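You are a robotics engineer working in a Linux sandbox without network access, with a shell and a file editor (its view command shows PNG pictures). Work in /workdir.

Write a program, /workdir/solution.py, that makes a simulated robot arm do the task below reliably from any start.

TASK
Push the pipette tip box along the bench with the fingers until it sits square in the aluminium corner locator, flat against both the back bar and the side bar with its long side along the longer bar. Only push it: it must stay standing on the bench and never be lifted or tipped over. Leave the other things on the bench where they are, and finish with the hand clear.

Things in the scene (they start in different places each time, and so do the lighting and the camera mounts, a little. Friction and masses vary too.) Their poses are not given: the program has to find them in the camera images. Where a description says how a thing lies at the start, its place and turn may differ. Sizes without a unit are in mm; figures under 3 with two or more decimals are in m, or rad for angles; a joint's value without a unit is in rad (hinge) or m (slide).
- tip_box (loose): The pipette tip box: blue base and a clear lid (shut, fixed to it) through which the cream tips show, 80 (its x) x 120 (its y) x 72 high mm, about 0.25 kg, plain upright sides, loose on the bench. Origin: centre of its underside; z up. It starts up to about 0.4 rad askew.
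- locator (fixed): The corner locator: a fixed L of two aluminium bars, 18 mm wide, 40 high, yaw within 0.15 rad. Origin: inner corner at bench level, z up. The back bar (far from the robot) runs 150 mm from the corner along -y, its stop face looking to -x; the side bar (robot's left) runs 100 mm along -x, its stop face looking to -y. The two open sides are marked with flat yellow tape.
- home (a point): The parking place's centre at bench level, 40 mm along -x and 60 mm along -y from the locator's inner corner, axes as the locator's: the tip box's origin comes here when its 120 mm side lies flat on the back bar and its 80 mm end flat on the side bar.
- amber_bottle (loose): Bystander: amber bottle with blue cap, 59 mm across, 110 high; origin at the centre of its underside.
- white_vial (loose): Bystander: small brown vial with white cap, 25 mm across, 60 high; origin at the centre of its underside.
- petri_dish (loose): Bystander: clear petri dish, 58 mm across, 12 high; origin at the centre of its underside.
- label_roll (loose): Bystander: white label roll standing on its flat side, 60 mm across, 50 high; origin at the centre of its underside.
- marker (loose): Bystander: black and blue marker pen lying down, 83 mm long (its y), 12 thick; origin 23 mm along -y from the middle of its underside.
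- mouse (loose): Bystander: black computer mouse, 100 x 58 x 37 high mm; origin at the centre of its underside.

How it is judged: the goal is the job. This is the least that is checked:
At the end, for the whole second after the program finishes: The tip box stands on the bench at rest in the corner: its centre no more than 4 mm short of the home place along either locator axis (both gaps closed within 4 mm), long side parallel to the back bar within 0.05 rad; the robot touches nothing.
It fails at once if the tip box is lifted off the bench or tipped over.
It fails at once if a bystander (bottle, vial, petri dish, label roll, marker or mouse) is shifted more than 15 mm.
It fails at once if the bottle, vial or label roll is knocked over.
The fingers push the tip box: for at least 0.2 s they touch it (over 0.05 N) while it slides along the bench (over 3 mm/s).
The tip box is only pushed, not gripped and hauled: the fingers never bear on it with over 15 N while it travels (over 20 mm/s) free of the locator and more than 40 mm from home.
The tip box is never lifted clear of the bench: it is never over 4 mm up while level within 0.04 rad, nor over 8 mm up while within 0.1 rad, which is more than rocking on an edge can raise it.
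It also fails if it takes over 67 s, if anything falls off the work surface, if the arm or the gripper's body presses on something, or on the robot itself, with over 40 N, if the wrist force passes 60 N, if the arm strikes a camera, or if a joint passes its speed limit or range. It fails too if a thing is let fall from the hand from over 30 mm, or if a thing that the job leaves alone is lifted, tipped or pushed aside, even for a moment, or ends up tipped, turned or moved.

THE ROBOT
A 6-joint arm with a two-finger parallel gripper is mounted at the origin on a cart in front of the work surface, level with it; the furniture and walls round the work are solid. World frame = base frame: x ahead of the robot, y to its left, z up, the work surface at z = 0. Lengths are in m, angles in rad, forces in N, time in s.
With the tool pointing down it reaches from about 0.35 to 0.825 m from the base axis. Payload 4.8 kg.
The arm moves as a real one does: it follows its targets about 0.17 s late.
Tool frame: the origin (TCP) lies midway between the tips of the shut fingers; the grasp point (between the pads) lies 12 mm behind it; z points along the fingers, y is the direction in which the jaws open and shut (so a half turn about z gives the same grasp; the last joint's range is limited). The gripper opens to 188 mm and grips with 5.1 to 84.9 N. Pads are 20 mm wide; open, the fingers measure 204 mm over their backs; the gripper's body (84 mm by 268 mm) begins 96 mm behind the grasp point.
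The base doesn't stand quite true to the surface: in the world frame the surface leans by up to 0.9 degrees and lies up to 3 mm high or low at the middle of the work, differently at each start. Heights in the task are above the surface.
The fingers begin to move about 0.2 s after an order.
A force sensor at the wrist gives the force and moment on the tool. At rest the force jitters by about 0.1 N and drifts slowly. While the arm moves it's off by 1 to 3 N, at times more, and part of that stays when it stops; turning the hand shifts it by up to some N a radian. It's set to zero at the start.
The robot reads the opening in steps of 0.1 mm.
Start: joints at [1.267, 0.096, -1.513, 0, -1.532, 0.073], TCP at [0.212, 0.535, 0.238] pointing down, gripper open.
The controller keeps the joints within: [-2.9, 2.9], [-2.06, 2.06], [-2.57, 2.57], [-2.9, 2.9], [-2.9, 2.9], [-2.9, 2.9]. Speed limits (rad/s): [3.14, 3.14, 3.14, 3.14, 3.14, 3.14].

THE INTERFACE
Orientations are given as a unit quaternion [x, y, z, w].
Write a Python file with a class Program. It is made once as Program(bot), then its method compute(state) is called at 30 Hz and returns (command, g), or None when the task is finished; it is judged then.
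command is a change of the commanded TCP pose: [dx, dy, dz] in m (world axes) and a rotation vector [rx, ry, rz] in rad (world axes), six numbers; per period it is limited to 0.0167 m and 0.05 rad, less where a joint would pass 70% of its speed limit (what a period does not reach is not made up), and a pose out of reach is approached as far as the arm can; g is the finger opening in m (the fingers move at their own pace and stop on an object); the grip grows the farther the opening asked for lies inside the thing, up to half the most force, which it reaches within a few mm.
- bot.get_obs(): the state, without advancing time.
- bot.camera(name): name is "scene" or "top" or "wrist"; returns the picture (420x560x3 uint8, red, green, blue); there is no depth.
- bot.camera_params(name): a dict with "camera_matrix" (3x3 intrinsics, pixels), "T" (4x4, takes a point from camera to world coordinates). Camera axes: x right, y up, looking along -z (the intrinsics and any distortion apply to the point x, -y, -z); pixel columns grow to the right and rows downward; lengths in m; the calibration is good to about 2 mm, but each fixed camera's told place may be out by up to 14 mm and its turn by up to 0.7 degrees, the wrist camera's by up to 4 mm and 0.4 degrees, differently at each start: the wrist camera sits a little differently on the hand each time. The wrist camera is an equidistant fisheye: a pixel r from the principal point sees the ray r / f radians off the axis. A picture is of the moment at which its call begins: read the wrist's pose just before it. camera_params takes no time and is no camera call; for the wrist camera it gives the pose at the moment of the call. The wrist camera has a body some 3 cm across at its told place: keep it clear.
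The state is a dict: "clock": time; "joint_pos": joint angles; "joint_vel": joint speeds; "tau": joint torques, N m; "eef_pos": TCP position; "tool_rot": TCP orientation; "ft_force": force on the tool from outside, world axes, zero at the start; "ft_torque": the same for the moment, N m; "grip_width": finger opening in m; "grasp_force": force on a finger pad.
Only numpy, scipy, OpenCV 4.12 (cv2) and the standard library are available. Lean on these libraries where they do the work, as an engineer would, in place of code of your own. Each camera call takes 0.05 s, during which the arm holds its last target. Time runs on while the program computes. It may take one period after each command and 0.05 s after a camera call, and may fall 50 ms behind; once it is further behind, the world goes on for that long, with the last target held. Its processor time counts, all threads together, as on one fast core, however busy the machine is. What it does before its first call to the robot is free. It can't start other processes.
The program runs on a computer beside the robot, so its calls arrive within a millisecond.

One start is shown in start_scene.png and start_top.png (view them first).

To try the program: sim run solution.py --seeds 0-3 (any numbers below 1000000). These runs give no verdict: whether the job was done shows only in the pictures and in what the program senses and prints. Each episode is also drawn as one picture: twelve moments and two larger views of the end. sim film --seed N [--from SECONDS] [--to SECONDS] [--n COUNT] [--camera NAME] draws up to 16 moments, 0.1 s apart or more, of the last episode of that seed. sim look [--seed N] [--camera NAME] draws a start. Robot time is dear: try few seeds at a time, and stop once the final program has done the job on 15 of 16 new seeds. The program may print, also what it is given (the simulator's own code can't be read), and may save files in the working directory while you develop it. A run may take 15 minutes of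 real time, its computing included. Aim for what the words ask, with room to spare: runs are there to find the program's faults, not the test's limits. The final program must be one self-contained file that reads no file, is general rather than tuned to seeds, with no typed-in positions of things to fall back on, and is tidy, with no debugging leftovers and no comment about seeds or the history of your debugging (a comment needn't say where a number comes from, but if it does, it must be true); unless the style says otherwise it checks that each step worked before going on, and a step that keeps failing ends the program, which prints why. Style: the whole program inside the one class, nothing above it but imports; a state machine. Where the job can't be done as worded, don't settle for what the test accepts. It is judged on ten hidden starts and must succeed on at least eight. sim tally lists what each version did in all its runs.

View /workdir/start_scene.png

View /workdir/start_top.png

```bash
cd /workdir; ls -la; sim --help; nproc; python3 -c "import cv2, scipy; print(cv2.__version__, scipy.__version__)"
```

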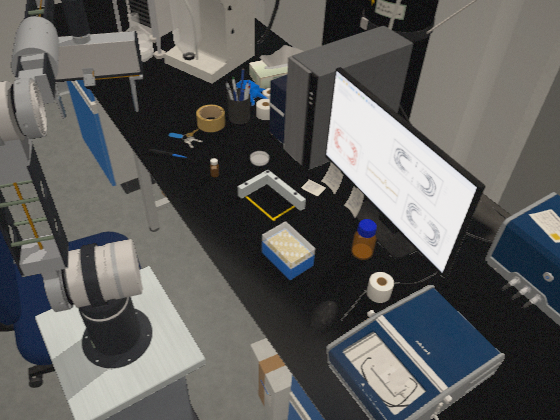

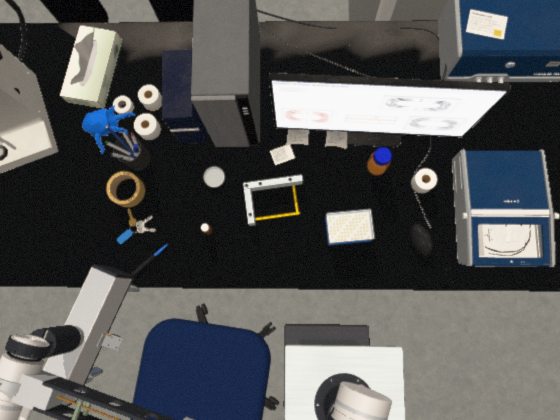

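```text
total 812
drwxr-xr-x  3 agent agent   4096 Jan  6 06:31 .
drwxr-xr-x 23 root  root    4096 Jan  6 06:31 ..
drwxr-xr-x  2 agent agent   4096 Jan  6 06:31 pics
-rw-r--r--  1 agent agent 414406 Jan  1  1970 start_scene.png
-rw-r--r--  1 agent agent 397572 Jan  1  1970 start_top.png
usage: sim [-h] {run,look,film,tally} ...

positional arguments:
  {run,look,film,tally}

options:
  -h, --help            show this help message and exit
4
4.12.0 1.16.1
```

```bash
cd /workdir; sim run --help; sim look --help; sim film --help; sim tally --help; ls pics; for s in 1 2 3 4 5 6; do sim look --seed $s --camera top; done; sim look --seed 1 --camera wrist; python3 -c "import matplotlib; print('mpl')"
```

```text
usage: sim run [-h] [--seeds SEEDS] [--film] program

positional arguments:
  program

options:
  -h, --help     show this help message and exit
  --seeds SEEDS
  --film
usage: sim look [-h] [--seed SEED] [--camera CAMERA]

options:
  -h, --help       show this help message and exit
  --seed SEED
  --camera CAMERA
usage: sim film [-h] [--seed SEED] [--from START] [--to STOP] [--n N]
                [--camera CAMERA]

options:
  -h, --help       show this help message and exit
  --seed SEED
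  --from START
  --to STOP
  --n N
  --camera CAMERA
usage: sim tally [-h] [program]

positional arguments:
  program

options:
  -h, --help  show this help message and exit
picture: /workdir/pics/look_1.png
picture: /workdir/pics/look_2.png
picture: /workdir/pics/look_3.png
picture: /workdir/pics/look_4.png
picture: /workdir/pics/look_5.png
picture: /workdir/pics/look_6.png
picture: /workdir/pics/look_7.png
Traceback (most recent call last):
  File "<string>", line 1, in <module>
    import matplotlib; print('mpl')
    ^^^^^^^^^^^^^^^^^
ModuleNotFoundError: No module named 'matplotlib'
```

```bash
cd /workdir; python3 -c "
import cv2,numpy as np
im=[cv2.imread(f'pics/look_{i}.png') for i in range(1,8)]
print([i.shape for i in im])
cv2.imwrite('m.png',np.vstack([np.hstack(im[0:2]),np.hstack(im[2:4]),np.hstack(im[4:6])]))"
```

View /workdir/m.png

View /workdir/pics/look_7.png

```text
[(420, 560, 3), (420, 560, 3), (420, 560, 3), (420, 560, 3), (420, 560, 3), (420, 560, 3), (420, 560, 3)]
```

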